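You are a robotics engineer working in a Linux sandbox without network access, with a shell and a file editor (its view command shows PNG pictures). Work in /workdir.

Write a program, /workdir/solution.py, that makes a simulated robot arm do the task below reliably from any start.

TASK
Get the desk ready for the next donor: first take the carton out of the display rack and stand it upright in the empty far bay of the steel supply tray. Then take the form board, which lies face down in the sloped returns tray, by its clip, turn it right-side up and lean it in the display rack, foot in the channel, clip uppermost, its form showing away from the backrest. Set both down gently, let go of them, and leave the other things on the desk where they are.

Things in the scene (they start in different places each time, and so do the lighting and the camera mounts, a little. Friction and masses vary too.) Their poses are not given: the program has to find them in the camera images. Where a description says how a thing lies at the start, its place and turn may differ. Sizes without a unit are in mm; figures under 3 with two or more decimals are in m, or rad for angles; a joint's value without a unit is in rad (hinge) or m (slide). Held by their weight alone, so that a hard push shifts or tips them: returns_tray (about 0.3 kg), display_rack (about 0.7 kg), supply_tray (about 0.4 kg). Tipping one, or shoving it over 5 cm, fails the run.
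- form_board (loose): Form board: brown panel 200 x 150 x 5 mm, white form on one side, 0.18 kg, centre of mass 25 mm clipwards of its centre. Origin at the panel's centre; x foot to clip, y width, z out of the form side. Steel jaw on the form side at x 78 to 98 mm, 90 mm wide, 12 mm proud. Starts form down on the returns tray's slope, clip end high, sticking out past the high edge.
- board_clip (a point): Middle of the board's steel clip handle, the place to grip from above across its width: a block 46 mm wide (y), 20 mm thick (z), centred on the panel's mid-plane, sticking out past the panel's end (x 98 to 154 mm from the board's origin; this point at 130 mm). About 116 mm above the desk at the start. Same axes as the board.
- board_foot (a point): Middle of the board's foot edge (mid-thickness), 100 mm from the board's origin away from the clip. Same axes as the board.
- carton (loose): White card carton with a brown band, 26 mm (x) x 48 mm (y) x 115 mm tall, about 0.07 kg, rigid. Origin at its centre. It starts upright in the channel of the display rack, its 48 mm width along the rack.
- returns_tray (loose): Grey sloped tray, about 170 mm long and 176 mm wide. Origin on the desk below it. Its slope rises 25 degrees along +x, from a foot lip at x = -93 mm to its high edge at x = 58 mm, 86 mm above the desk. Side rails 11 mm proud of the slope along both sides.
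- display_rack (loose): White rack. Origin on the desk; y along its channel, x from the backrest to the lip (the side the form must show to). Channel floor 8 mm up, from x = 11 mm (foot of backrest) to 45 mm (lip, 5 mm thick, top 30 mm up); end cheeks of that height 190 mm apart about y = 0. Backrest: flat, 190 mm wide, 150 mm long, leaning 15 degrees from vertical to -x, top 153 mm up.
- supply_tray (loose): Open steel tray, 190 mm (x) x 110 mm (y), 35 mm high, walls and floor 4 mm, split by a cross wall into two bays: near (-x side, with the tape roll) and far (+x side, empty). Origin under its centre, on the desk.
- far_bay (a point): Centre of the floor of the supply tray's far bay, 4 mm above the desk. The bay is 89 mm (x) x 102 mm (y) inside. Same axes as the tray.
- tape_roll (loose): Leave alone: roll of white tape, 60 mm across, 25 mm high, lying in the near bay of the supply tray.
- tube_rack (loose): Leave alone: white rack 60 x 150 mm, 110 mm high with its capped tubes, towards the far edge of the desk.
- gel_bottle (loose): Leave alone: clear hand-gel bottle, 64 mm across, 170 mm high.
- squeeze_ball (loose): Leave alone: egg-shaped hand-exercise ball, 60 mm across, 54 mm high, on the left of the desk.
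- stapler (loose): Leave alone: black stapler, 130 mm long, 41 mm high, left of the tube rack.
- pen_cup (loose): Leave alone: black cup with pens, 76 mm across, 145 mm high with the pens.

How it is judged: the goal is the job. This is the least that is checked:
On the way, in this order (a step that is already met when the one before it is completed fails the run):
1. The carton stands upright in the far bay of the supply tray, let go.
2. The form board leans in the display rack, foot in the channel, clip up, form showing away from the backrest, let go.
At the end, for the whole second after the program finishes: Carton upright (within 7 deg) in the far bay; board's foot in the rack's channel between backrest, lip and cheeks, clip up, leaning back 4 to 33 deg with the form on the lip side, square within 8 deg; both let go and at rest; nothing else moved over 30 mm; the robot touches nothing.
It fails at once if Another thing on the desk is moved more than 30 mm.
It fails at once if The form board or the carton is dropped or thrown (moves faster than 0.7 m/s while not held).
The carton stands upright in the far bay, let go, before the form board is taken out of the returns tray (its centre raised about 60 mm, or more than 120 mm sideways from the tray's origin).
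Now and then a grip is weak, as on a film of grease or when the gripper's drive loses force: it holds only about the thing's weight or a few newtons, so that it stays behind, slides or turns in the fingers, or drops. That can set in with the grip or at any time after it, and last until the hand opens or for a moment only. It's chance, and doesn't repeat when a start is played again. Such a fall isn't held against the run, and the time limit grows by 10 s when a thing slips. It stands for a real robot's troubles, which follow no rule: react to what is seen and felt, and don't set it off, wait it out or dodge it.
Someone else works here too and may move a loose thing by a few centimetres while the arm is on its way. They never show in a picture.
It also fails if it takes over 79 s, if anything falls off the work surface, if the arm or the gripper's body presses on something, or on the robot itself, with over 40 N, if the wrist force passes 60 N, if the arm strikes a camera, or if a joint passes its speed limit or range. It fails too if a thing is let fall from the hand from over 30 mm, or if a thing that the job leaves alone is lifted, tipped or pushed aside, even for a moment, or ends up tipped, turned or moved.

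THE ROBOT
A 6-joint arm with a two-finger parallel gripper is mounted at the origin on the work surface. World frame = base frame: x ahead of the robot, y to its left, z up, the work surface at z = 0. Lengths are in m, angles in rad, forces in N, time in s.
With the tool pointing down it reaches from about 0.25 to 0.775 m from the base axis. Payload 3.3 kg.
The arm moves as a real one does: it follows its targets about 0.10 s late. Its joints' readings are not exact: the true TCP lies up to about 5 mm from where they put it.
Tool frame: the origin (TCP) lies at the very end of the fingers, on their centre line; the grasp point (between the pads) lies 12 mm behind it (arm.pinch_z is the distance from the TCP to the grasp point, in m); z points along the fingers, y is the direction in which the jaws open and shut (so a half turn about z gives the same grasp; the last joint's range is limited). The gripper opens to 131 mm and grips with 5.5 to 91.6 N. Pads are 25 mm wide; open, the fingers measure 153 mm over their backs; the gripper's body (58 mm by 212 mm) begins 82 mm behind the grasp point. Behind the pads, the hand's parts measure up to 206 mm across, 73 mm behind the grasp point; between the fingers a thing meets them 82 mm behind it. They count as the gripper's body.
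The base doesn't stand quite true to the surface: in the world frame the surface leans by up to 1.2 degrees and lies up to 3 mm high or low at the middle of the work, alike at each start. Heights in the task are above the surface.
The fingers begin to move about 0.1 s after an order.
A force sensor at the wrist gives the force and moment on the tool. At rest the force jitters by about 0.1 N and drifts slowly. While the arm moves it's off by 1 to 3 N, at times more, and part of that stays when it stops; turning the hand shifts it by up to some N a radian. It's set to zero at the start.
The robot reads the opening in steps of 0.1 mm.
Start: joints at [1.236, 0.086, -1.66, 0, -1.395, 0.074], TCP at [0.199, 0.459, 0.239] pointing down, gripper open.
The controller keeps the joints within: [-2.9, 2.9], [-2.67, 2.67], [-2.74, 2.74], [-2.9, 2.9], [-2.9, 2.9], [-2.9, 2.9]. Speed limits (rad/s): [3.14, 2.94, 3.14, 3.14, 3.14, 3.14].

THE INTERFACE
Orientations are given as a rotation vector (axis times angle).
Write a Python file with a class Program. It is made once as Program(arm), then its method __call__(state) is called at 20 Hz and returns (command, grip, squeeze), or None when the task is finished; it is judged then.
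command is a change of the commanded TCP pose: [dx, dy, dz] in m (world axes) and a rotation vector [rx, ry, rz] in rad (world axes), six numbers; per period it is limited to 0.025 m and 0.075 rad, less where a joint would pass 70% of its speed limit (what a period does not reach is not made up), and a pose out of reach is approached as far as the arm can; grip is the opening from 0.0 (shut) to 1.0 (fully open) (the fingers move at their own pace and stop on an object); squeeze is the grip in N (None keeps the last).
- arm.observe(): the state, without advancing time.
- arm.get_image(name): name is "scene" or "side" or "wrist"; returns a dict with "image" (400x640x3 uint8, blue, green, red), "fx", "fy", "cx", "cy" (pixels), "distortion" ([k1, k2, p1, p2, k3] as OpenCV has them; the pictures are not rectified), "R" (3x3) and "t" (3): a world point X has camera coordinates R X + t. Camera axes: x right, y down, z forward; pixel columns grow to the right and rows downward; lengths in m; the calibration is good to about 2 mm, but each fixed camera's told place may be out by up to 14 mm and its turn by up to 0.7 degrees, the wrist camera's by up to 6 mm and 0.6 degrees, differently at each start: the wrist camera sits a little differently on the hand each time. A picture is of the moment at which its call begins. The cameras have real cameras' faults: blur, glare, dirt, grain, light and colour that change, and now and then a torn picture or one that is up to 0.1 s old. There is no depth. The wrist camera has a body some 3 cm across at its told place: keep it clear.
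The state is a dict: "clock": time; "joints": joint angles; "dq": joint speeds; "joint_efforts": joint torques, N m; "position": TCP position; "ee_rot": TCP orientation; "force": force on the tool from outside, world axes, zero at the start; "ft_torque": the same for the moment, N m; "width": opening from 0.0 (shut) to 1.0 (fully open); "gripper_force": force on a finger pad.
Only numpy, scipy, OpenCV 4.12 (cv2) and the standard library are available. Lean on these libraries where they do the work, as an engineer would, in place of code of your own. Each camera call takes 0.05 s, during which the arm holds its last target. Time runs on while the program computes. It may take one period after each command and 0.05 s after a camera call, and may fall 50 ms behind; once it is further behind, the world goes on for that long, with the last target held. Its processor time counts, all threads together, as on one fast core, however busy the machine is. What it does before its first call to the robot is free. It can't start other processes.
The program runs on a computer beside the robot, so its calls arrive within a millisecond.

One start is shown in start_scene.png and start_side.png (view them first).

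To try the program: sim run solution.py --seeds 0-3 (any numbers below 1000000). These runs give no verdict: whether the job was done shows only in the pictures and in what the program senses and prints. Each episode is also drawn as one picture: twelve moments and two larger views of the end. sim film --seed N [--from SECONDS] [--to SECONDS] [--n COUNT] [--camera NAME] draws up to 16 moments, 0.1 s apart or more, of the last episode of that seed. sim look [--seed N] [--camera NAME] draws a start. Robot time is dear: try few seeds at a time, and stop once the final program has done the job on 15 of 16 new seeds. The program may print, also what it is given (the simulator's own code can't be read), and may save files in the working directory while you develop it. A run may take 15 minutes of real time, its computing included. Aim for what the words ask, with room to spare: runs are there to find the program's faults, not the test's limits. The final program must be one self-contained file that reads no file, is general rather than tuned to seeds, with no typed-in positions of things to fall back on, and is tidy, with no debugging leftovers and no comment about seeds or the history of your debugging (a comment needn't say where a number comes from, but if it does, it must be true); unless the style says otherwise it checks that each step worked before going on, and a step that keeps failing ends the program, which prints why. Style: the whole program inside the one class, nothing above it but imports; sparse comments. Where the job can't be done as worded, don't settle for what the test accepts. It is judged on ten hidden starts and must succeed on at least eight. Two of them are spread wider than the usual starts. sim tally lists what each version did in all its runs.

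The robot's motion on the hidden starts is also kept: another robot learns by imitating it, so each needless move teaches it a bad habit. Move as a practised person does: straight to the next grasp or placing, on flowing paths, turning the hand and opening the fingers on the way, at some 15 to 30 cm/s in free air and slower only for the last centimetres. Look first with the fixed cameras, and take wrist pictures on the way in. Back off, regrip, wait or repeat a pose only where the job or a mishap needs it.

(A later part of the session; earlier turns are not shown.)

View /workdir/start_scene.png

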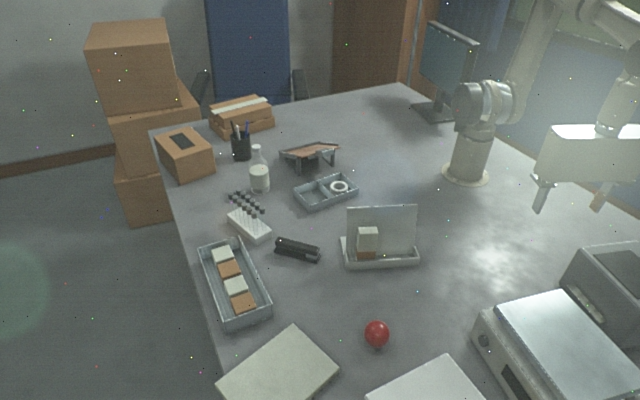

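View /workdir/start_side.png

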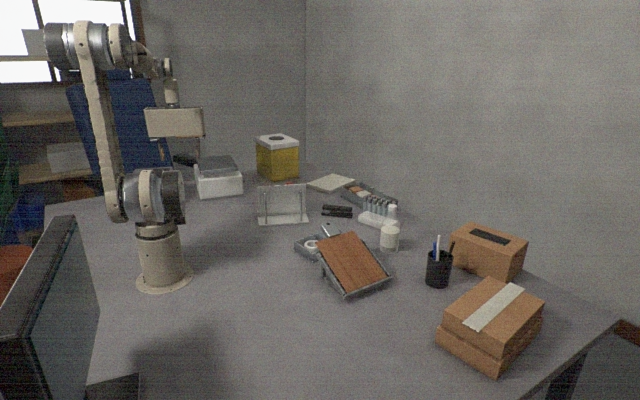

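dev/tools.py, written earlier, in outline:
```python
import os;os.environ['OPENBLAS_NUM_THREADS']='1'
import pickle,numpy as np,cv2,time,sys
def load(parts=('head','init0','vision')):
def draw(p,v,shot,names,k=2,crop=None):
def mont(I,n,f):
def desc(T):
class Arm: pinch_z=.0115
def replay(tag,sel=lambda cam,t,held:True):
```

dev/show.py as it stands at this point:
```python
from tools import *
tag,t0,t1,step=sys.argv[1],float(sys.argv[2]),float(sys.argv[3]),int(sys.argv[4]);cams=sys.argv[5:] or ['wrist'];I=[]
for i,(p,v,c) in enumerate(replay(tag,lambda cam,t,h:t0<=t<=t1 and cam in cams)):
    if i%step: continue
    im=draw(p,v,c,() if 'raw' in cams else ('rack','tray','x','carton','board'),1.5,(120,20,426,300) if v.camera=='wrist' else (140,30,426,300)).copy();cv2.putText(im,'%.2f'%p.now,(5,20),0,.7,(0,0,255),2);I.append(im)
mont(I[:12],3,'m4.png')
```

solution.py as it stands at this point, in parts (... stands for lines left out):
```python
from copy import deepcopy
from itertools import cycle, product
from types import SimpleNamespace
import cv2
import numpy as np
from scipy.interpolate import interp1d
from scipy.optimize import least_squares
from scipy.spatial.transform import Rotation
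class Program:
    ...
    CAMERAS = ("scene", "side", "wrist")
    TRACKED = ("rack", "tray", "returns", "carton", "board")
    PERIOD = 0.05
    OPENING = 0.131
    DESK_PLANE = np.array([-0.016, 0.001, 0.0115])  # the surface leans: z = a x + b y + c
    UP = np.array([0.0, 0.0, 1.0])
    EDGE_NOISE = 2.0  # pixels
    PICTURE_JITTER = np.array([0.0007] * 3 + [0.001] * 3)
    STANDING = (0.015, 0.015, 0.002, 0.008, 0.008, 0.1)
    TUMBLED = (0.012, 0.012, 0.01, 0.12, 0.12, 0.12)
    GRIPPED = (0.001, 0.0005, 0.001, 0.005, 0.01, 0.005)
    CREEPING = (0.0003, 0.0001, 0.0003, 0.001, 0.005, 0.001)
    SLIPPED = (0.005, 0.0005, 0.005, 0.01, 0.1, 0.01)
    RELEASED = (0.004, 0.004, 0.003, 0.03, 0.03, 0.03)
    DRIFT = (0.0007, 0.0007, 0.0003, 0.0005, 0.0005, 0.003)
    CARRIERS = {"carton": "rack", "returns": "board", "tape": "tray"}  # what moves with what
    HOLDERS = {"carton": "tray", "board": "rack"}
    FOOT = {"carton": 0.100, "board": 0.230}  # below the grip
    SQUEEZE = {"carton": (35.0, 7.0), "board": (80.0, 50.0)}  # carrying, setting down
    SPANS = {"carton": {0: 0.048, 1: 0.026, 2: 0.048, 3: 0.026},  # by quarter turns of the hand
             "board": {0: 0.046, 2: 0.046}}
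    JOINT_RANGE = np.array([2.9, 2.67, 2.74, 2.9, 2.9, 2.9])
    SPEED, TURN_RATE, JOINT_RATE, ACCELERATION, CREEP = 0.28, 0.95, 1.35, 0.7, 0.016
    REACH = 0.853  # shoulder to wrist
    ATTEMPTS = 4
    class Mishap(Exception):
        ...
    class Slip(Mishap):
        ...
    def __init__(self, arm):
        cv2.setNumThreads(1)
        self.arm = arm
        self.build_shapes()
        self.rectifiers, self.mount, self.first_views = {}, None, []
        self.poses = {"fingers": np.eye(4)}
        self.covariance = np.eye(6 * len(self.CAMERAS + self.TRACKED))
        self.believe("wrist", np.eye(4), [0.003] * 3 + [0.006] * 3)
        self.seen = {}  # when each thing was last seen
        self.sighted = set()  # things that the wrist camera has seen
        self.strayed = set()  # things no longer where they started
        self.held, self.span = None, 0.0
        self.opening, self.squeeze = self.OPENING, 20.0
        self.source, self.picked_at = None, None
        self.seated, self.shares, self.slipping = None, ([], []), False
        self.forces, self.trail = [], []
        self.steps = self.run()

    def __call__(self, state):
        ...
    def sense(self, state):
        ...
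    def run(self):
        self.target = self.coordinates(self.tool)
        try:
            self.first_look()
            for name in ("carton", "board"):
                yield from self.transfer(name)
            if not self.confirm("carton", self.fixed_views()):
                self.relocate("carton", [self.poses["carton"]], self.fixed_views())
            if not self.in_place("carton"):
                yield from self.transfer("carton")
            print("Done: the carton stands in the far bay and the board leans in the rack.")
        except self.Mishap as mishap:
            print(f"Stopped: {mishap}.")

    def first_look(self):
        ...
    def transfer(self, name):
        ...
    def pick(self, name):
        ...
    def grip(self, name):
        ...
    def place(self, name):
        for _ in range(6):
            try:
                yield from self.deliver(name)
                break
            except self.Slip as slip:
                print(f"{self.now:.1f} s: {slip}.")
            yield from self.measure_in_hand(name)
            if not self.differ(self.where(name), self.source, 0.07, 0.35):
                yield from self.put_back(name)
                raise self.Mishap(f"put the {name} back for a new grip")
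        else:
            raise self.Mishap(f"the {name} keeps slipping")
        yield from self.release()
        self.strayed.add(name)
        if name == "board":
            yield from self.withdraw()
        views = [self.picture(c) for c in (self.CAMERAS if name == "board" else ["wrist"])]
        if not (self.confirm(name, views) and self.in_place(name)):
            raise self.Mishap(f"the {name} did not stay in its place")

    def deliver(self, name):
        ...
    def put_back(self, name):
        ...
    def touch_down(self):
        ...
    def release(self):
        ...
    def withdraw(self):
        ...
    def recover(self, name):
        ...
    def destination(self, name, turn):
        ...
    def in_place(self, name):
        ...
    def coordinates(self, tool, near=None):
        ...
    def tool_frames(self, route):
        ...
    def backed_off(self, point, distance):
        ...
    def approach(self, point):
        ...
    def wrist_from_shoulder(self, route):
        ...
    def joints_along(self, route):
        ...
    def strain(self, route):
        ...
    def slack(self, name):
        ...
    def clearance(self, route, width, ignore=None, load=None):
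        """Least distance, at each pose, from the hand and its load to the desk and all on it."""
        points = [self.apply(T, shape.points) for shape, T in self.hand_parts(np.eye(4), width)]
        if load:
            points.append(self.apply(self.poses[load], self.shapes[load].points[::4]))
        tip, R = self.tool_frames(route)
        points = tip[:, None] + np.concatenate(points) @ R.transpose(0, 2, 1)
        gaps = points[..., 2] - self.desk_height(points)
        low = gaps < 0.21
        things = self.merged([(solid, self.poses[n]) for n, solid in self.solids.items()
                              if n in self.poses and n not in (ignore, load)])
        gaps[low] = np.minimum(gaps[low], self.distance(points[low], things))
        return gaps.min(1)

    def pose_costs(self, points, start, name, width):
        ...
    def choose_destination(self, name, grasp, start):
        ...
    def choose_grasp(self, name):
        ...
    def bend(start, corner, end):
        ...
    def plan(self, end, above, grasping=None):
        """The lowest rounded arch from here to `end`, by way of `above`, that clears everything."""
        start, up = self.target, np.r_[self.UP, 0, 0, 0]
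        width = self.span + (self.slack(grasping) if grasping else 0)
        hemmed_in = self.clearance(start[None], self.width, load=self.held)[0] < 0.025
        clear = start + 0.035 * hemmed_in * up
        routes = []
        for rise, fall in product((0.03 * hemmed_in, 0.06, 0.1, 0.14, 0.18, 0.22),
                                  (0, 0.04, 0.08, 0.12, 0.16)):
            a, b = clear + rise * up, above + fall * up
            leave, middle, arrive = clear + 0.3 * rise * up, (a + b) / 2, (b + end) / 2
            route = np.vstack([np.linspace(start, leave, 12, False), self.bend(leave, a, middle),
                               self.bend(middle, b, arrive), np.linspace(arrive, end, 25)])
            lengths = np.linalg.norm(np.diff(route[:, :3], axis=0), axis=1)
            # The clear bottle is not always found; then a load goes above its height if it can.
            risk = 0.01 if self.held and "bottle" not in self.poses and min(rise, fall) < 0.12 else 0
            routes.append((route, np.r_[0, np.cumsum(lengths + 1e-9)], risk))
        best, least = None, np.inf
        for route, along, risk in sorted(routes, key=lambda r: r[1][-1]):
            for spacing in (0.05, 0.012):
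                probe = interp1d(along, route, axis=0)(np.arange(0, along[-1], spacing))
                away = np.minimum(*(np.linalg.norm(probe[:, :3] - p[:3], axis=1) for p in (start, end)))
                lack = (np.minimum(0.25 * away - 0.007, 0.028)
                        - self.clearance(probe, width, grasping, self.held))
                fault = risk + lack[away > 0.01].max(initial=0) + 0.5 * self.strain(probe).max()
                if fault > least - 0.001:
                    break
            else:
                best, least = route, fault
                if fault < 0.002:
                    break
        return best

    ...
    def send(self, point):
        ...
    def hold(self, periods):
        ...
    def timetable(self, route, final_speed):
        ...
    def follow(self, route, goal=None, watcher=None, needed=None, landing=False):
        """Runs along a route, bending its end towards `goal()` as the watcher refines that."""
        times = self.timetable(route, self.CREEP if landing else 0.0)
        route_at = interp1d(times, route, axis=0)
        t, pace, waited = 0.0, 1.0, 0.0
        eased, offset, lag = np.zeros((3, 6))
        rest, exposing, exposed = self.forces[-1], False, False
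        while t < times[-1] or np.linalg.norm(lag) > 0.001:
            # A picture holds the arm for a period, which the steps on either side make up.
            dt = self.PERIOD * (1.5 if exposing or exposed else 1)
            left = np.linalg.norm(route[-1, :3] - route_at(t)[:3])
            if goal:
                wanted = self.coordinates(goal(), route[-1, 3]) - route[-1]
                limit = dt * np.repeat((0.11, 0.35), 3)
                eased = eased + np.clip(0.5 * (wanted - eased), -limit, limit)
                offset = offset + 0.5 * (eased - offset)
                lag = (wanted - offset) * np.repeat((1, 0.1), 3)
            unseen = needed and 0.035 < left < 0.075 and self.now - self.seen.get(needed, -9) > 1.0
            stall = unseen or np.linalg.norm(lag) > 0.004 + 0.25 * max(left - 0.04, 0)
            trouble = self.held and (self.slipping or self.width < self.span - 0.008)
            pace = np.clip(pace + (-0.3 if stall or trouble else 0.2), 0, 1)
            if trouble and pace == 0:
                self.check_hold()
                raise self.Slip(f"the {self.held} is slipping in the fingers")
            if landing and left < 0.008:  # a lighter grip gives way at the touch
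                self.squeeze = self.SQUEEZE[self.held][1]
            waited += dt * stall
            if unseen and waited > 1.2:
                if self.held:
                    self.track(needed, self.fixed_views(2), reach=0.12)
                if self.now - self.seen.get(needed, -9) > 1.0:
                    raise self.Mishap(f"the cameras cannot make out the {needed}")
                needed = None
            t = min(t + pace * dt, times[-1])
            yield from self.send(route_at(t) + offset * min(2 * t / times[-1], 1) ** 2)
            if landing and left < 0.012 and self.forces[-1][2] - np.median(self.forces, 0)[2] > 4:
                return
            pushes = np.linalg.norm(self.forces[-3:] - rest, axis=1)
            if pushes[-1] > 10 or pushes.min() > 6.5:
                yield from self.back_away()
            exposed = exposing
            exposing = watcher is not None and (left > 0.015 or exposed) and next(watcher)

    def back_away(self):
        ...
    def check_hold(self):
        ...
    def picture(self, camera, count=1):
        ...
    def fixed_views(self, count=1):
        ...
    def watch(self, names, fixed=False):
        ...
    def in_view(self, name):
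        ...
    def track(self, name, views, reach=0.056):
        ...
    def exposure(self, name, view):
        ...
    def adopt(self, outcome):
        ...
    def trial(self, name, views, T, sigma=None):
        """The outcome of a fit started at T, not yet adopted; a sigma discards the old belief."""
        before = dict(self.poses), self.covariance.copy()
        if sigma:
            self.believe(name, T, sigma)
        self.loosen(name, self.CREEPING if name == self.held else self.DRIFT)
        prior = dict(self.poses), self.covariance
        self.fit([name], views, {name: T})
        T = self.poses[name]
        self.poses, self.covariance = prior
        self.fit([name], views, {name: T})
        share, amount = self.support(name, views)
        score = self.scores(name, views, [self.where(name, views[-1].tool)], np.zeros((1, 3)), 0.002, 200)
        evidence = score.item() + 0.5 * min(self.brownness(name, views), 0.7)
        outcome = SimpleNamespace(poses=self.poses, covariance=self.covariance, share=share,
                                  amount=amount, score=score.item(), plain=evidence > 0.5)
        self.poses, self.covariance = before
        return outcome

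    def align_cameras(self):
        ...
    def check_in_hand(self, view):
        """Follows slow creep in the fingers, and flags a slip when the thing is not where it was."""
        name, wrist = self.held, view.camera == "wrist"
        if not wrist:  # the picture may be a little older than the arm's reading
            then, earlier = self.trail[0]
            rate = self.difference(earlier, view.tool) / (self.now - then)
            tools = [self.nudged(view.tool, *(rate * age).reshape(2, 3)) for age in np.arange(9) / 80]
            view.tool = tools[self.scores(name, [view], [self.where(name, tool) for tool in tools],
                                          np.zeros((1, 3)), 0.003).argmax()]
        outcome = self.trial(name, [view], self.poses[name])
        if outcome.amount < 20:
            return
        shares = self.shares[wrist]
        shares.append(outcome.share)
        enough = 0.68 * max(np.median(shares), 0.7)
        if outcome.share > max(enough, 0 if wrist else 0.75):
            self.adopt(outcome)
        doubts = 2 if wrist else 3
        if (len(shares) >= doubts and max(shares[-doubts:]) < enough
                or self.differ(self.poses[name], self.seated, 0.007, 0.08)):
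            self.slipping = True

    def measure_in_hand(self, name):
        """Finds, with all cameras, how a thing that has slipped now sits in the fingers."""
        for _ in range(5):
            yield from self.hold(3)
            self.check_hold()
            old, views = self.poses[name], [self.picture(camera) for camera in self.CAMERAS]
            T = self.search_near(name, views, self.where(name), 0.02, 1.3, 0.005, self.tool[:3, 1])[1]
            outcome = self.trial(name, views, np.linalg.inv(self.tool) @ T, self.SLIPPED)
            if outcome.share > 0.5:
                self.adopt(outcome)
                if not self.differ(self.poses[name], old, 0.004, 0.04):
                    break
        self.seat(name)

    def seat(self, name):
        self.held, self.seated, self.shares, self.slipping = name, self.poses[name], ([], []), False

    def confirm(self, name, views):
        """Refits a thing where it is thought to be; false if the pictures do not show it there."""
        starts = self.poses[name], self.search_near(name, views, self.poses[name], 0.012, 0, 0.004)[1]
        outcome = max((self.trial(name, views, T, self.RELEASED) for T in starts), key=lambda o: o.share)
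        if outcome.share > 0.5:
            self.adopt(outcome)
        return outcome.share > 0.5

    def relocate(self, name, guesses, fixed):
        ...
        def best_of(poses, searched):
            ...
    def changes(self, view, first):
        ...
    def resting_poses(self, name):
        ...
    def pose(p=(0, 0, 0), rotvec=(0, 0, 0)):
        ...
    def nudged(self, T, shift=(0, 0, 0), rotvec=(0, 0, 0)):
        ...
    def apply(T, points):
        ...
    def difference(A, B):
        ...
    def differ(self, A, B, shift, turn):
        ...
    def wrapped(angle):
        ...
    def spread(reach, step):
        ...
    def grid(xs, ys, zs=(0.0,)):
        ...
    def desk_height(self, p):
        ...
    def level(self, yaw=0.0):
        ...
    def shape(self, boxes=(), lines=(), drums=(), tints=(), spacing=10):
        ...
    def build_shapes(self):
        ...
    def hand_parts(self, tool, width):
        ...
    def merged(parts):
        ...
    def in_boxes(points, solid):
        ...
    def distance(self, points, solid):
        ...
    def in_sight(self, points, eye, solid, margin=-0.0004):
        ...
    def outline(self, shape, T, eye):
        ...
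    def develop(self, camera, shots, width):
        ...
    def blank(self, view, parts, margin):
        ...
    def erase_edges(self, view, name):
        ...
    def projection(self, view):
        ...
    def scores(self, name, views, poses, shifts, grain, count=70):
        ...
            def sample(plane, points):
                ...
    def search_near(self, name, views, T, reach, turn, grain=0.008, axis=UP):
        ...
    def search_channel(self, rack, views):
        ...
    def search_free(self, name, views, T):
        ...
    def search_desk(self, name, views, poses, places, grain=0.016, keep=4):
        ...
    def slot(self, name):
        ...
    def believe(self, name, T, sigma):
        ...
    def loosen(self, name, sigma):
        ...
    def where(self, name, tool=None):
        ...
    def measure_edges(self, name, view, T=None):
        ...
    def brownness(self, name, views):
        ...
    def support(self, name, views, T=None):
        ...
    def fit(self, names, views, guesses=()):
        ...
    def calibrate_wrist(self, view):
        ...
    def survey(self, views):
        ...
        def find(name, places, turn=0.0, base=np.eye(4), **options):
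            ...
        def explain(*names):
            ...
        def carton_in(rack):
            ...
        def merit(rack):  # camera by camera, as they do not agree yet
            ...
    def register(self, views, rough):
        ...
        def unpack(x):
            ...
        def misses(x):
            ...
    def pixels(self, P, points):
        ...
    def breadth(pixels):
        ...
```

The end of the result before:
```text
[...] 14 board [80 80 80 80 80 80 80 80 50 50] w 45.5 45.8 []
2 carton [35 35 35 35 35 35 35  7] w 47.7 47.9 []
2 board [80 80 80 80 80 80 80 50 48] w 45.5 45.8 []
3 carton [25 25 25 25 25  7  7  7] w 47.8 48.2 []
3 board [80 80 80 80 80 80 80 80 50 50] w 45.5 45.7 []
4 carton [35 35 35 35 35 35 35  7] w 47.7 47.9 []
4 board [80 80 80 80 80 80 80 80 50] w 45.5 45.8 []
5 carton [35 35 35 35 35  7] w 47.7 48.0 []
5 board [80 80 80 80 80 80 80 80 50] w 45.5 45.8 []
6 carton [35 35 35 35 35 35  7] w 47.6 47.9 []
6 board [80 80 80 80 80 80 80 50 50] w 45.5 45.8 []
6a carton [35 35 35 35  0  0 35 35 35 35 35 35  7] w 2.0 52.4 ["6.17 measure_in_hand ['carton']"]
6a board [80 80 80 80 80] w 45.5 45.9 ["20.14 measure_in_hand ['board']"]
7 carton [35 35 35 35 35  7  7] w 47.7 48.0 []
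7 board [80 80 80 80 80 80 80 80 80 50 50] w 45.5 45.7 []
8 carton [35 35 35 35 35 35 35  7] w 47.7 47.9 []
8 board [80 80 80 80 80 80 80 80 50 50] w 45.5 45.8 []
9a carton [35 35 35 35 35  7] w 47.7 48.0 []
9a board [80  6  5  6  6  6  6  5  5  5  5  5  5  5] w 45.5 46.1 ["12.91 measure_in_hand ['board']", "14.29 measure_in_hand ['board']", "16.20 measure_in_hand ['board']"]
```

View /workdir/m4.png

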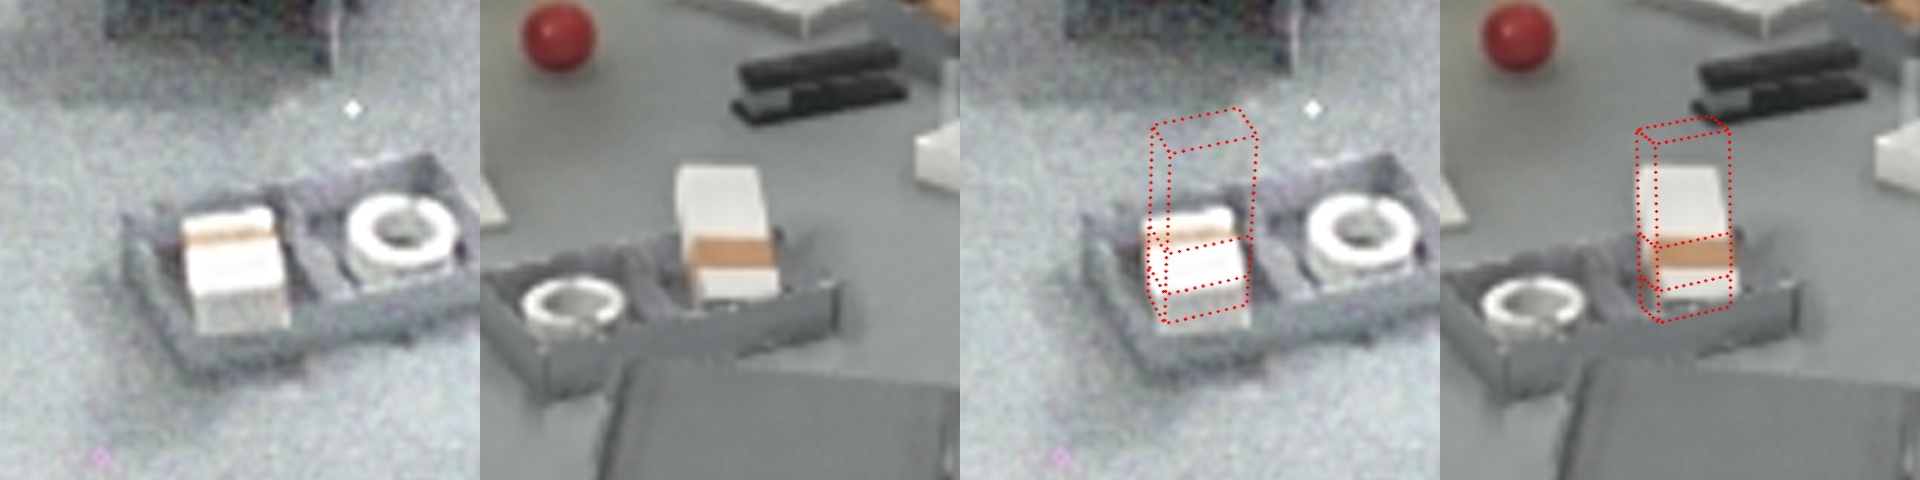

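```bash
cd /workdir && cat > dev/t9.py <<'E'
from tools import *
for tag in sys.argv[1:]:
    out=[]
    for p,v,c in replay(tag,lambda cam,t,h:h and cam=='wrist'):
        n=p.held;o=p.trial(n,[v],p.poses[n])
        s='%.2f'%o.share
        if o.share<0.6:
            t=time.process_time()
            T=p.search_near(n,[v],p.where(n,v.tool),0.01,0.4,0.006,v.tool[:3,1])[1]
            r=p.trial(n,[v],np.linalg.inv(v.tool)@T,p.SLIPPED);d=p.difference(r.poses[n],p.poses[n])
            s='\n  [%s %.1f: %.2f/%.2f -> %.2f/%.2f %.0fmm %.0fdeg %.0fms]'%(n,p.now,o.share,o.score,r.share,r.score,np.linalg.norm(d[:3])*1e3,np.linalg.norm(d[3:])*57,1e3*(time.process_time()-t))
        out.append(s)
    print(tag,*out)
    L=read(tag)[0];print('  min gf',[round(min([l[0]['gripper_force'] for l in L if l[2]==n] or [0]),1) for n in('carton','board')])
E
python3 dev/t9.py 9a 0a 6a 12a 1 14 111 114 110 8 10 100 7 5 4 2 6; python3 dev/show.py 6a 18.5 20.3 1
```

View /workdir/m4.png

```text
9a 0.95 0.97 0.80 0.83 0.95 0.97 0.99 0.98 0.99 0.94 0.93 0.98 
  [board 11.9: 0.58/0.12 -> 0.69/0.27 10mm 11deg 27ms] 
  [board 12.3: 0.19/0.06 -> 0.80/0.43 3mm 12deg 28ms] 
  [board 12.7: 0.29/0.00 -> 0.76/0.44 6mm 13deg 29ms] 
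  [board 13.2: 0.40/0.02 -> 0.48/0.35 8mm 21deg 26ms] 0.86 0.85 
  [board 14.5: 0.49/0.22 -> 0.79/0.59 3mm 3deg 28ms] 0.76 0.77 
  [board 15.6: 0.39/0.18 -> 0.84/0.63 2mm 11deg 29ms] 
  [board 16.0: 0.46/0.19 -> 0.82/0.63 17mm 7deg 26ms] 
  [board 16.5: 0.39/0.14 -> 0.77/0.66 16mm 7deg 25ms] 0.83 0.83 0.80 0.87 0.88 0.79
  min gf [7.0, 5.5]
0a 0.93 0.70 0.75 0.95 0.94 0.81 0.84 0.95 0.99 0.84 0.79 0.87 0.65 
  [board 9.9: 0.60/0.19 -> 0.48/0.34 20mm 14deg 28ms] 
  [board 10.3: 0.55/0.20 -> 0.37/0.32 14mm 14deg 27ms] 0.63 
  [board 11.1: 0.04/0.00 -> 0.79/0.65 11mm 14deg 26ms] 
  [board 11.5: 0.15/0.02 -> 0.81/0.59 19mm 15deg 32ms] 
  [board 12.0: 0.27/0.03 -> 0.73/0.61 19mm 15deg 26ms] 0.85 0.87 0.88 0.90 0.89 0.84
  min gf [6.8, 5.5]
6a 0.82 0.93 0.83 0.82 0.86 0.82 0.94 0.94 0.97 
  [carton 5.8: 0.32/0.09 -> 0.64/0.55 22mm 14deg 17ms] 
  [carton 6.0: 0.37/0.11 -> 0.50/0.44 26mm 15deg 17ms] 
  [carton 6.2: 0.41/0.08 -> 0.44/0.45 22mm 15deg 17ms] 
  [carton 6.5: 0.35/0.08 -> 0.49/0.45 17mm 14deg 18ms] 
  [carton 6.8: 0.41/0.09 -> 0.51/0.44 17mm 14deg 17ms] 0.73 0.79 0.75 0.80 0.75 0.76 0.74 0.70 0.72 0.68 0.67 0.64 0.70 
  [carton 15.2: 0.58/0.59 -> 0.73/0.64 5mm 6deg 17ms] 
  [carton 15.4: 0.55/0.62 -> 0.69/0.65 4mm 4deg 19ms] 
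  [board 19.1: 0.59/0.19 -> 0.48/0.32 14mm 15deg 26ms] 
  [board 19.5: 0.26/0.12 -> 0.69/0.31 10mm 11deg 25ms] 
  [board 19.9: 0.43/0.16 -> 0.49/0.49 23mm 12deg 27ms] 
  [board 20.4: 0.54/0.19 -> 0.48/0.36 18mm 12deg 27ms] 0.79 0.73
  min gf [0.0, 9.9]
12a 0.77 0.93 0.74 0.74 0.90 0.95 
  [carton 7.0: 0.13/0.00 -> 0.47/0.33 9mm 16deg 18ms] 
  [carton 7.2: 0.31/0.11 -> 0.30/0.25 24mm 4deg 17ms] 
  [carton 7.4: 0.23/0.00 -> 0.93/0.70 7mm 17deg 17ms] 
  [carton 7.7: 0.26/0.01 -> 0.95/0.69 8mm 19deg 17ms] 0.81 0.69 
  [carton 13.8: 0.39/0.09 -> 0.80/0.10 18mm 22deg 17ms] 
  [carton 14.0: 0.57/0.11 -> 0.72/0.15 10mm 23deg 17ms] 0.73 0.78 0.73 0.96 1.00 1.00 1.00 1.00 1.00 1.00 1.00 1.00 1.00 1.00 1.00 1.00 1.00 1.00 1.00
  min gf [0.0, 0]
1 0.95 0.79 0.82 0.98 0.94 1.00 0.98 1.00 0.80 0.88 0.82 0.80 0.67 0.66 0.68 0.87 
  [board 14.8: 0.56/0.13 -> 0.58/0.45 14mm 14deg 25ms] 0.62 0.78 0.80 0.70
  min gf [7.0, 49.8]
14 0.95 0.97 0.79 0.81 0.89 0.91 0.85 0.92 0.89 0.88 0.94 0.95 0.94 0.98 1.00 
  [board 13.7: 0.49/0.18 -> 0.58/0.30 17mm 9deg 25ms] 
  [board 14.1: 0.60/0.20 -> 0.47/0.35 22mm 11deg 26ms] 0.71 0.69 0.80 0.84 0.77 0.88 0.90 0.90
  min gf [7.0, 50.0]
111 0.84 0.87 0.90 0.91 0.83 0.80 0.76 0.78 0.77 0.82 0.78 0.70 0.79 0.85 0.82 0.73 0.85 0.80 0.80 0.87 0.70 0.77
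  min gf [7.0, 39.0]
114 0.94 0.86 0.81 0.86 0.78 0.94 0.94 0.96 0.93 0.91 0.92 0.90 0.64 0.70 0.71 0.82 0.80 0.70 0.67 0.69 0.70 0.74 0.71
  min gf [7.0, 50.0]
110 0.88 0.84 0.92 0.99 0.97 0.92 0.89 0.93 0.90 0.89 0.72 0.67 0.64 
  [board 12.9: 0.54/0.22 -> 0.36/0.42 18mm 20deg 27ms] 
  [board 13.3: 0.49/0.20 -> 0.53/0.44 21mm 11deg 27ms] 0.65 
  [board 14.1: 0.60/0.21 -> 0.80/0.33 6mm 10deg 25ms] 0.66 0.69 
  [board 15.3: 0.57/0.20 -> 0.71/0.34 14mm 10deg 25ms]
  min gf [7.0, 50.0]
8 0.73 0.88 0.77 0.85 0.84 0.88 0.78 0.71 0.78 0.83 0.80 0.78 0.85 0.83 0.74 0.75 0.84 0.95 0.95 0.78 0.80 0.76 0.62 0.72 0.69
  min gf [7.0, 49.9]
10 0.93 0.90 0.78 0.83 0.75 0.81 0.86 0.81 0.84 0.95 0.89 0.86 0.85 0.77 0.62 0.63 0.67 0.88 0.89 0.89 0.72 0.63 0.78
  min gf [7.0, 49.9]
100 0.76 0.94 0.76 0.92 0.74 0.77 0.94 0.78 0.69 0.71 0.72 0.86 
  [board 10.3: 0.51/0.16 -> 0.51/0.31 17mm 22deg 27ms] 
  [board 10.7: 0.45/0.17 -> 0.51/0.25 9mm 12deg 27ms] 
  [board 11.1: 0.50/0.20 -> 0.26/0.16 4mm 19deg 29ms] 
  [board 11.5: 0.51/0.18 -> 0.52/0.27 20mm 14deg 25ms] 
  [board 11.9: 0.40/0.16 -> 0.48/0.31 19mm 12deg 25ms] 
  [board 12.3: 0.49/0.15 -> 0.39/0.35 21mm 12deg 25ms] 
  [board 12.7: 0.48/0.19 -> 0.28/0.44 21mm 13deg 25ms] 0.70 0.87
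  min gf [7.0, 50.0]
7 0.87 0.89 0.86 0.88 0.80 0.80 0.81 0.87 0.76 0.69 0.75 
  [board 13.2: 0.59/0.24 -> 0.63/0.30 7mm 4deg 24ms] 0.62 0.77 0.70 0.79 0.84 0.79 0.74 0.83 0.91 0.88
  min gf [7.0, 50.0]
5 0.72 0.94 0.79 0.78 1.00 1.00 1.00 0.99 0.99 0.95 0.98 0.97 
  [board 12.5: 0.53/0.17 -> 0.56/0.39 19mm 9deg 28ms] 
  [board 12.9: 0.57/0.16 -> 0.71/0.35 16mm 6deg 27ms] 0.67 0.71 0.92 0.94 0.91 0.94 0.91 0.94
  min gf [7.0, 50.0]
4 0.80 0.95 0.85 0.75 0.84 0.76 0.78 0.79 0.77 0.71 0.84 0.88 0.87 0.93 0.87 0.90 0.87 
  [board 10.5: 0.50/0.09 -> 0.42/0.20 18mm 15deg 27ms] 
  [board 10.9: 0.57/0.12 -> 0.42/0.25 23mm 22deg 25ms] 0.66 0.70 
  [board 12.1: 0.55/0.09 -> 0.72/0.30 19mm 12deg 24ms] 0.73 0.67 0.62 0.69
  min gf [7.0, 49.9]
2 0.85 0.87 0.75 0.88 0.70 0.72 0.81 0.69 0.66 0.73 0.76 0.81 0.80 0.83 0.85 0.95 0.87 0.78 0.71 0.80 0.75 0.81 0.74 0.84 0.82
  min gf [7.0, 47.9]
6 0.79 0.94 0.68 0.60 0.70 0.85 0.90 0.92 0.94 0.95 0.92 0.83 0.85 0.81 0.79 0.63 
  [board 10.8: 0.51/0.25 -> 0.67/0.35 16mm 6deg 26ms] 
  [board 11.2: 0.48/0.22 -> 0.68/0.27 5mm 5deg 27ms] 
  [board 11.6: 0.58/0.25 -> 0.63/0.29 14mm 5deg 27ms] 0.77 
  [board 12.4: 0.53/0.25 -> 0.92/0.35 4mm 5deg 27ms] 
  [board 12.8: 0.55/0.25 -> 0.48/0.41 22mm 14deg 26ms] 0.81 0.79
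  min gf [3.9, 50.0]
```

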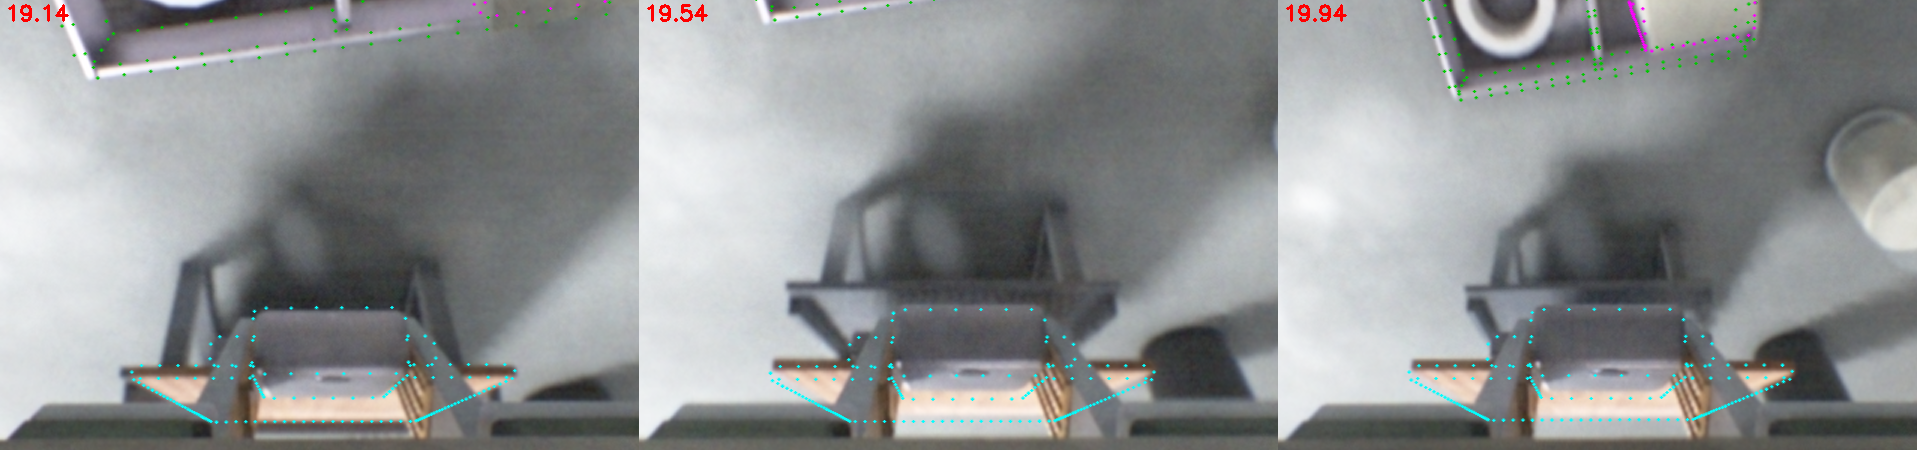

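```bash
cd /workdir/dev && cat ed.py && cat > e1.py <<'E'
from ed import *
rep('''        shares = self.shares[wrist]
        shares.append(outcome.share)
        enough = 0.68 * max(np.median(shares), 0.7)
        if outcome.share > max(enough, 0 if wrist else 0.75):
            self.adopt(outcome)
        doubts = 2 if wrist else 3
        if (len(shares) >= doubts and max(shares[-doubts:]) < enough
                or self.differ(self.poses[name], self.seated, 0.007, 0.08)):
            self.slipping = True
''','''        self.shares[wrist].append(outcome.share)
        enough = 0.68 * max(np.median(self.shares[wrist]), 0.7)
        if outcome.share > max(enough, 0 if wrist else 0.75):
            self.adopt(outcome)
            self.doubts = 0
        elif outcome.share < enough:
            self.doubts += 1
            rival = wrist and self.trial_in_hand([view], 0.01, 0.4)
            if rival and rival.share > 0.72 and rival.score > 0.4:
                self.adopt(rival)
        if self.doubts >= 3 or self.differ(self.poses[name], self.seated, 0.007, 0.08):
            self.slipping = True

    def trial_in_hand(self, views, reach, turn):
        """The best fit of the held thing, slid and turned between the pads."""
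        tool = views[-1].tool
        T = self.search_near(self.held, views, self.where(self.held, tool), reach, turn, 0.0055,
                             tool[:3, 1])[1]
        return self.trial(self.held, views, np.linalg.inv(tool) @ T, self.SLIPPED)
''')
rep('''            old, views = self.poses[name], [self.picture(camera) for camera in self.CAMERAS]
            T = self.search_near(name, views, self.where(name), 0.02, 1.3, 0.005, self.tool[:3, 1])[1]
            outcome = self.trial(name, views, np.linalg.inv(self.tool) @ T, self.SLIPPED)
''','''            old = self.poses[name]
            outcome = self.trial_in_hand([self.picture(c) for c in self.CAMERAS], 0.02, 1.3)
''')
rep('''        self.held, self.seated, self.shares, self.slipping = name, self.poses[name], ([], []), False
''','''        self.held, self.seated, self.firm = name, self.poses[name], self.squeezing()
        self.shares, self.doubts, self.slipping = ([], []), 0, False

    def squeezing(self):
        return self.state["gripper_force"] > 0.5 * self.squeeze - 4
''')
rep('''        self.seated, self.shares, self.slipping = None, ([], []), False
''','''        self.seated, self.firm = None, False
        self.shares, self.doubts, self.slipping = ([], []), 0, False
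''')
rep('''            trouble = self.held and''','''            self.slipping |= self.firm and not self.squeezing()
            trouble = self.held and''')
rep('''    def confirm(self, name, views):''','''    def confirm(self, name, views, share=0.55):''')
rep('''        if outcome.share > 0.5:
            self.adopt(outcome)
        return outcome.share > 0.5
''','''        if outcome.share > share:
            self.adopt(outcome)
        return outcome.share > share
''')
rep('''            if not self.confirm("carton", self.fixed_views()):
                self.relocate("carton", [self.poses["carton"]], self.fixed_views())
''','''            if not (self.confirm("carton", self.fixed_views(), 0.72)
                    or self.relocate("carton", [self.poses["carton"]], self.fixed_views(2))):
                raise self.Mishap("the carton can no longer be made out in its bay")
''')
rep('''        things = self.merged([(solid, self.poses[n]) for n, solid in self.solids.items()
                              if n in self.poses and n not in (ignore, load)])
        gaps[low] = np.minimum(gaps[low], self.distance(points[low], things))
        return gaps.min(1)
''','''        gaps[low] = np.minimum(gaps[low], self.distance(points[low], self.obstacles(ignore, load)))
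        return gaps.min(1)

    def swing_room(self, route):
        """The least room left under the board, were it to swing down in the fingers."""
        across = self.tool_frames(route)[1][:, None, :, 1] * self.spread(0.075, 0.025)[:, None]
        foot = (route[:, None, :3] + across).reshape(-1, 3) - self.FOOT["board"] * self.UP
        return min(self.distance(foot, self.obstacles("board", "returns", "rack")).min(),
                   (foot[:, 2] - self.desk_height(foot)).min() - 0.035)

    def obstacles(self, *ignored):
        return self.merged([(solid, self.poses[name]) for name, solid in self.solids.items()
                            if name in self.poses and name not in ignored])
''')
rep('''                if fault > least - 0.001:
''','''                aloft = np.all([np.hypot(*(probe - p).T[:2]) > 0.07 for p in (start, end)], 0)
                if self.held == "board" and aloft.any():
                    fault += 0.1 * max(0.025 - self.swing_room(probe[aloft]), 0)
                if fault > least - 0.001:
''')
save()
E
python3 e1.py; cat t5.py
```

```text
s=open('/workdir/solution.py').read()
def rep(a,b):
    global s
    assert s.count(a)==1,(s.count(a),a)
    s=s.replace(a,b)
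def method(name,new):
    global s
    import re
    i=s.index('    def %s('%name);m=re.search(r'\n\n    (def |@|# ---)',s[i:]);j=i+m.start() if m else len(s)
    s=s[:i]+new.strip('\n')+s[j:]
def save(): open('/workdir/solution.py','w').write(s.rstrip('\n')+'\n')
from tools import *
import copy,glob
from scipy.interpolate import interp1d
for f in sorted(glob.glob('data/r*.pkl')):
    L=pickle.load(open(f,'rb'))[0];F=np.array([np.linalg.norm(l[0]['force']) for l in L if l[0]['position'][2]>.26 or .13<l[0]['position'][2]<.21]);print(f,np.sort(F)[-4:])
Pr=load();rng=np.random.default_rng(0)
def rep(p,r,w,ign):
    a=np.r_[0,np.cumsum(np.linalg.norm(np.diff(r[:,:3],axis=0),axis=1)+1e-9)];s=np.arange(0,a[-1],.004);d=interp1d(a,r,axis=0)(s)
    c=p.clearance(d,w,ign,p.held);m=(s>.05)&(s<a[-1]-.06);e=(s>.012)&(s<a[-1]-.012);q,re=p.joints_along(d)
    p.target=r[-1];tip,R=p.tool_frames(r[-1]);p.tool=p.pose(tip);p.tool[:3,:3]=R
    return '| c%3.0f/%3.0f z%3.0f st%2.0f T%.1f p%3.0f'%(c[m].min()*1000,c[e].min()*1000,r[:,2].max()*1000,p.strain(d).max()*1000,p.timetable(r,0)[-1],np.degrees(r[-1,4]))
for s in range(16):
    d=pickle.load(open(f'data/s{s}.pkl','rb'));p=Pr(Arm);p.sense(d['state'])
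    p.survey([p.develop(n,d[n][:2],.131) for n in p.CAMERAS[:2]]);base=dict(p.poses)
    for k in range(3):
        p.poses=dict(base);p.sense(d['state']);p.target=p.coordinates(p.tool);out=[];tm=0
        if k:
            for g in (('rack','carton'),('returns','board')):
                M=p.nudged(p.poses[g[0]],np.r_[rng.uniform(-.05,.02),np.sign(p.poses[g[0]][1,3])*rng.uniform(0,.05),0],(0,0,rng.uniform(-.35,.35)))@np.linalg.inv(p.poses[g[0]])
                for n in g: p.poses[n]=M@p.poses[n]
        try:
          for n in ('carton','board'):
            t=time.process_time();g,p.span,end=p.choose_grasp(n);r=p.plan(end,p.approach(end),n);tm=max(tm,time.process_time()-t);out.append(rep(p,r,p.span+.046,None))
            p.poses[n]=np.linalg.inv(g);p.held=n;p.width=p.span
            t=time.process_time();_,turn,end,ab=p.choose_destination(n,g,p.target);r=p.plan(end,ab);tm=max(tm,time.process_time()-t);out.append(rep(p,r,p.span,None)+' y%4.0f'%np.degrees(end[3]))
            p.poses[n]=p.where(n);p.held=None;p.width=.062
        except p.Mishap as e: out+=[e,desc(p.poses["rack"]),desc(p.poses["board"])]
        print('%2d'%s,k,'%.2f'%tm,*out)
```

```bash
cd /workdir/dev && cat > e1.py <<'E'
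from ed import *
method('confirm','''
    def confirm(self, name, views):
        """Refits a thing where it is thought to be; false if no picture plainly shows it there."""
        starts = self.poses[name], self.search_near(name, views, self.poses[name], 0.012, 0, 0.004)[1]
        outcome = max((self.trial(name, views, T, self.RELEASED) for T in starts), key=lambda o: o.share)
        for view, (share, amount) in zip(views, outcome.by_view):
            if amount > 12 and share > (0.55 if view.camera == "wrist" else 0.68):
                self.adopt(outcome)
                return True
        return False
''')
rep('self.confirm("carton", self.fixed_views(), 0.72)','self.confirm("carton", self.fixed_views())')
rep('''        views = [self.picture(c) for c in (self.CAMERAS if name == "board" else ["wrist"])]
''','''        views = self.fixed_views() if name == "board" else [self.picture("wrist")]
''')
rep('''        share, amount = self.support(name, views)
        score''','''        by_view = np.array([self.support(name, [view]) for view in views])
        amount = by_view[:, 1].sum()
        share = by_view.prod(1).sum() / max(amount, 1)
        score''')
rep('''amount=amount, score=score.item(), plain=evidence > 0.5)''','''amount=amount, by_view=by_view, score=score.item(),
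                                  plain=evidence > 0.5)''')
save()
E
python3 e1.py; cd ..; sed -i '4,5d; s/for k in range(3)/for k in range(2)/' dev/t5.py; python3 dev/t5.py
cat > dev/t10.py <<'E'
from tools import *
import copy
for tag in sys.argv[1:]:
    L,P,E=read(tag);out=[]
    for e in E:
        if ' confirm ' not in e: continue
        t=float(e.split()[0]);n='board' if 'board' in e else 'carton'
        R=[(dict(p.poses),p,v) for p,v,c in replay(tag,lambda cam,tt,h:t-.22<tt<t+.001 and not h)]
        p=R[-1][1];vs={v.camera:v for _,_,v in R}
        views=[vs['scene'],vs['side']] if 'side' in vs else [vs['wrist']]
        o=p.trial(n,views,p.poses[n],p.RELEASED);r=p.confirm(n,views)
        out.append('%s %s %s %s'%(n,r,p.in_place(n),[np.round(p.support(n,[v]),2).tolist() for v in views]))
    print(tag,*out,sep=' | ')
E
python3 dev/t10.py 0a 9a 6a 12a 14 111 114 110 8 10 100 7 5 4 2 6
```

```text
 0 0 0.09 | c 40/ 23 z250 st 0 T2.0 p  0 | c 12/  3 z312 st 0 T3.0 p  0 y  83 | c 32/ 22 z193 st 0 T2.2 p 31 | c 29/  6 z431 st 0 T3.8 p-53 y  73
 0 1 0.12 | c 37/ 23 z250 st 0 T2.0 p  0 | c 12/  3 z293 st 0 T3.0 p  0 y  83 | c 31/ 22 z193 st 0 T2.2 p 31 | c 29/  6 z431 st 0 T3.9 p-53 y  54
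 1 0 0.10 | c 37/ 23 z250 st 0 T3.5 p -0 | c 22/  1 z182 st 0 T2.1 p -0 y  96 | c 32/ 22 z194 st 0 T2.7 p 25 | c 28/  6 z399 st15 T3.9 p-59 y  66
 1 1 0.08 | c 36/ 23 z250 st 0 T3.6 p -0 | c 22/  1 z182 st 0 T2.3 p -0 y  96 | c 31/ 22 z197 st 0 T2.8 p  8 | c 29/  6 z399 st 0 T4.1 p-76 y  66
 2 0 0.13 | c 37/ 23 z250 st 0 T2.5 p  0 | c 18/  3 z309 st 0 T3.3 p -0 y  86 | c 33/ 22 z189 st 0 T1.9 p 37 | c 29/  5 z444 st 0 T4.1 p-47 y  61
 2 1 0.12 | c 38/ 23 z250 st 0 T2.6 p  0 | c 18/  3 z309 st 0 T3.3 p -0 y  86 | c 32/ 22 z189 st 0 T1.9 p 37 | c 29/  5 z444 st 0 T4.2 p-47 y  70
 3 0 0.05 | c 35/ 23 z250 st 0 T4.2 p  0 | c 20/  4 z181 st 0 T3.0 p -0 y  83 | c 29/ 22 z194 st 0 T3.0 p 31 | c 23/  7 z329 st 0 T4.5 p-53 y  63
 3 1 0.05 | c 34/ 23 z250 st 0 T4.2 p  0 | c 20/  4 z181 st 0 T3.1 p -0 y  83 | c 29/ 22 z194 st 0 T3.2 p 31 | c 23/  7 z329 st 0 T4.7 p-53 y  44
 4 0 0.11 | c 37/ 23 z250 st 0 T1.8 p  0 | c 10/  1 z292 st 0 T3.2 p -0 y  91 | c 25/ 15 z192 st 0 T2.4 p 31 | c 29/  6 z429 st 0 T4.1 p-53 y  63
 4 1 0.10 | c 37/ 23 z250 st 0 T1.8 p  0 | c 10/  1 z311 st 0 T3.3 p -0 y  91 | c 32/ 21 z221 st 0 T2.6 p 31 | c 27/  6 z429 st 0 T4.3 p-53 y  83
 5 0 0.13 | c 27/ 23 z250 st 0 T4.0 p  0 | c 25/ -2 z181 st 0 T2.7 p -0 y  91 | c 30/ 22 z193 st 0 T2.8 p 37 | c 28/  7 z435 st 0 T4.7 p-47 y  62
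 5 1 0.14 | c 34/ 23 z250 st 0 T4.0 p  0 | c 21/ -2 z197 st 0 T2.8 p  1 y   1 | c 29/ 22 z194 st 0 T2.9 p 31 | c 29/  7 z435 st 0 T4.8 p-53 y  47
 6 0 0.11 | c 36/ 23 z250 st 0 T2.3 p  0 | c 14/  3 z309 st 0 T3.2 p  0 y  91 | c 32/ 22 z193 st 0 T1.9 p 31 | c 29/  8 z444 st 0 T4.1 p-53 y  66
 6 1 0.09 | c 37/ 23 z250 st 0 T2.2 p  0 | c 14/  3 z309 st 0 T3.4 p  0 y  91 | c 32/ 22 z193 st 0 T2.0 p 31 | c 29/  8 z435 st 0 T4.3 p-53 y  84
 7 0 0.09 | c 36/ 23 z250 st 0 T4.2 p  0 | c 20/  5 z182 st 0 T2.6 p  0 y  85 | c 31/ 22 z193 st 0 T3.1 p 31 | c 28/  7 z377 st 1 T4.6 p-53 y  76
 7 1 0.10 | c 35/ 23 z250 st 0 T4.2 p  0 | c 20/  5 z182 st 0 T2.6 p  0 y  85 | c 31/ 22 z193 st 0 T3.1 p 31 | c 29/  7 z428 st 1 T4.8 p-53 y  72
 8 0 0.10 | c 37/ 23 z250 st 0 T2.2 p  0 | c 14/  4 z308 st 0 T3.4 p  0 y  92 | c 18/ 18 z228 st 0 T2.2 p 20 | c 28/  2 z427 st 0 T4.1 p-64 y  66
 8 1 0.11 | c 39/ 23 z250 st 0 T2.0 p  0 | c 14/  4 z308 st 0 T3.6 p  0 y  92 | c 25/ 22 z227 st 0 T2.5 p 31 | c 26/  2 z427 st 0 T4.5 p-53 y  79
 9 0 0.04 | c 37/ 23 z250 st 0 T3.5 p -0 | c 19/  1 z180 st 0 T2.8 p -0 y  87 | c 31/ 22 z192 st 0 T2.7 p 31 | c 24/  6 z311 st 0 T3.6 p-53 y  79
 9 1 0.10 | c 38/ 23 z250 st 0 T3.5 p -0 | c 19/  1 z180 st 0 T2.9 p -0 y  87 | c 31/ 22 z194 st 0 T2.7 p 25 | c 28/  6 z369 st15 T4.0 p-59 y  76
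10 0 0.11 | c 38/ 23 z250 st 0 T2.4 p  0 | c 16/  2 z309 st 0 T3.2 p  0 y  85 | c 11/  7 z223 st 0 T2.4 p  8 | c 26/  5 z421 st 0 T4.0 p-76 y  73
10 1 0.09 | c 38/ 23 z250 st 0 T2.4 p  0 | c 16/  2 z309 st 0 T3.2 p  0 y  85 | c 25/ 18 z222 st 0 T2.4 p 20 | c 29/  5 z427 st 0 T4.1 p-64 y  59
11 0 0.09 | c 38/ 23 z250 st 0 T2.7 p  0 | c 11/  2 z309 st 0 T2.8 p  0 y  97 | c  5/  3 z271 st 0 T2.4 p  3 | c 20/  7 z444 st 0 T3.6 p-82 y  57
11 1 0.10 | c 37/ 23 z250 st 0 T2.5 p  0 | c 11/  2 z309 st 0 T2.9 p  0 y  97 | c 32/ 22 z192 st 0 T1.9 p 31 | c 29/  7 z444 st 0 T3.8 p-53 y  57
12 0 0.11 | c 21/ 21 z250 st 0 T3.9 p  0 | c 20/  1 z182 st 0 T2.5 p -0 y  90 | c 32/ 22 z194 st 0 T2.7 p 25 | c 29/  5 z428 st17 T4.3 p-59 y  62
12 1 0.10 | c 35/ 23 z250 st 0 T4.0 p  0 | c 21/  1 z182 st 0 T2.7 p -0 y  90 | c 32/ 22 z192 st 0 T2.9 p 31 | c 29/  5 z398 st14 T4.5 p-53 y  62
13 0 0.07 | c 35/ 23 z250 st 0 T3.9 p  0 | c 18/  5 z181 st 0 T2.2 p -0 y  85 | c 31/ 22 z193 st 0 T3.0 p 31 | c 27/  7 z378 st 0 T4.0 p-53 y  59
13 1 0.07 | c 36/ 23 z250 st 0 T4.0 p  0 | c 18/  5 z181 st 0 T2.2 p -0 y  85 | c 31/ 22 z193 st 0 T3.1 p 31 | c 28/  7 z378 st 0 T4.2 p-53 y  70
14 0 0.05 | c 36/ 23 z250 st 0 T4.1 p  0 | c 24/ -1 z180 st 0 T3.2 p -0 y  90 | c 30/ 22 z192 st 0 T3.2 p 36 | c 24/  6 z330 st 0 T4.5 p-48 y  75
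14 1 0.05 | c 36/ 23 z250 st 0 T4.1 p  0 | c 23/ -1 z180 st 0 T3.4 p -0 y  90 | c 30/ 22 z192 st 0 T3.2 p 36 | c 23/  6 z330 st 0 T4.7 p-48 y  84
15 0 0.07 | c 37/ 23 z250 st 0 T2.6 p  0 | c 10/ -0 z290 st 0 T2.6 p -0 y  83 | c 23/ 11 z194 st 0 T1.8 p 31 | c 29/  4 z416 st 0 T3.3 p-53 y  66
15 1 0.09 | c 37/ 23 z250 st 0 T2.6 p  0 | c 20/ -0 z290 st 0 T2.7 p -0 y  83 | c 32/ 22 z194 st 0 T2.0 p 31 | c 29/  4 z443 st 0 T3.8 p-53 y  46
Traceback (most recent call last):
  File "/workdir/dev/t10.py", line 9, in <module>
    p=R[-1][1];vs={v.camera:v for _,_,v in R}
      ~^^^^
IndexError: list index out of range
```

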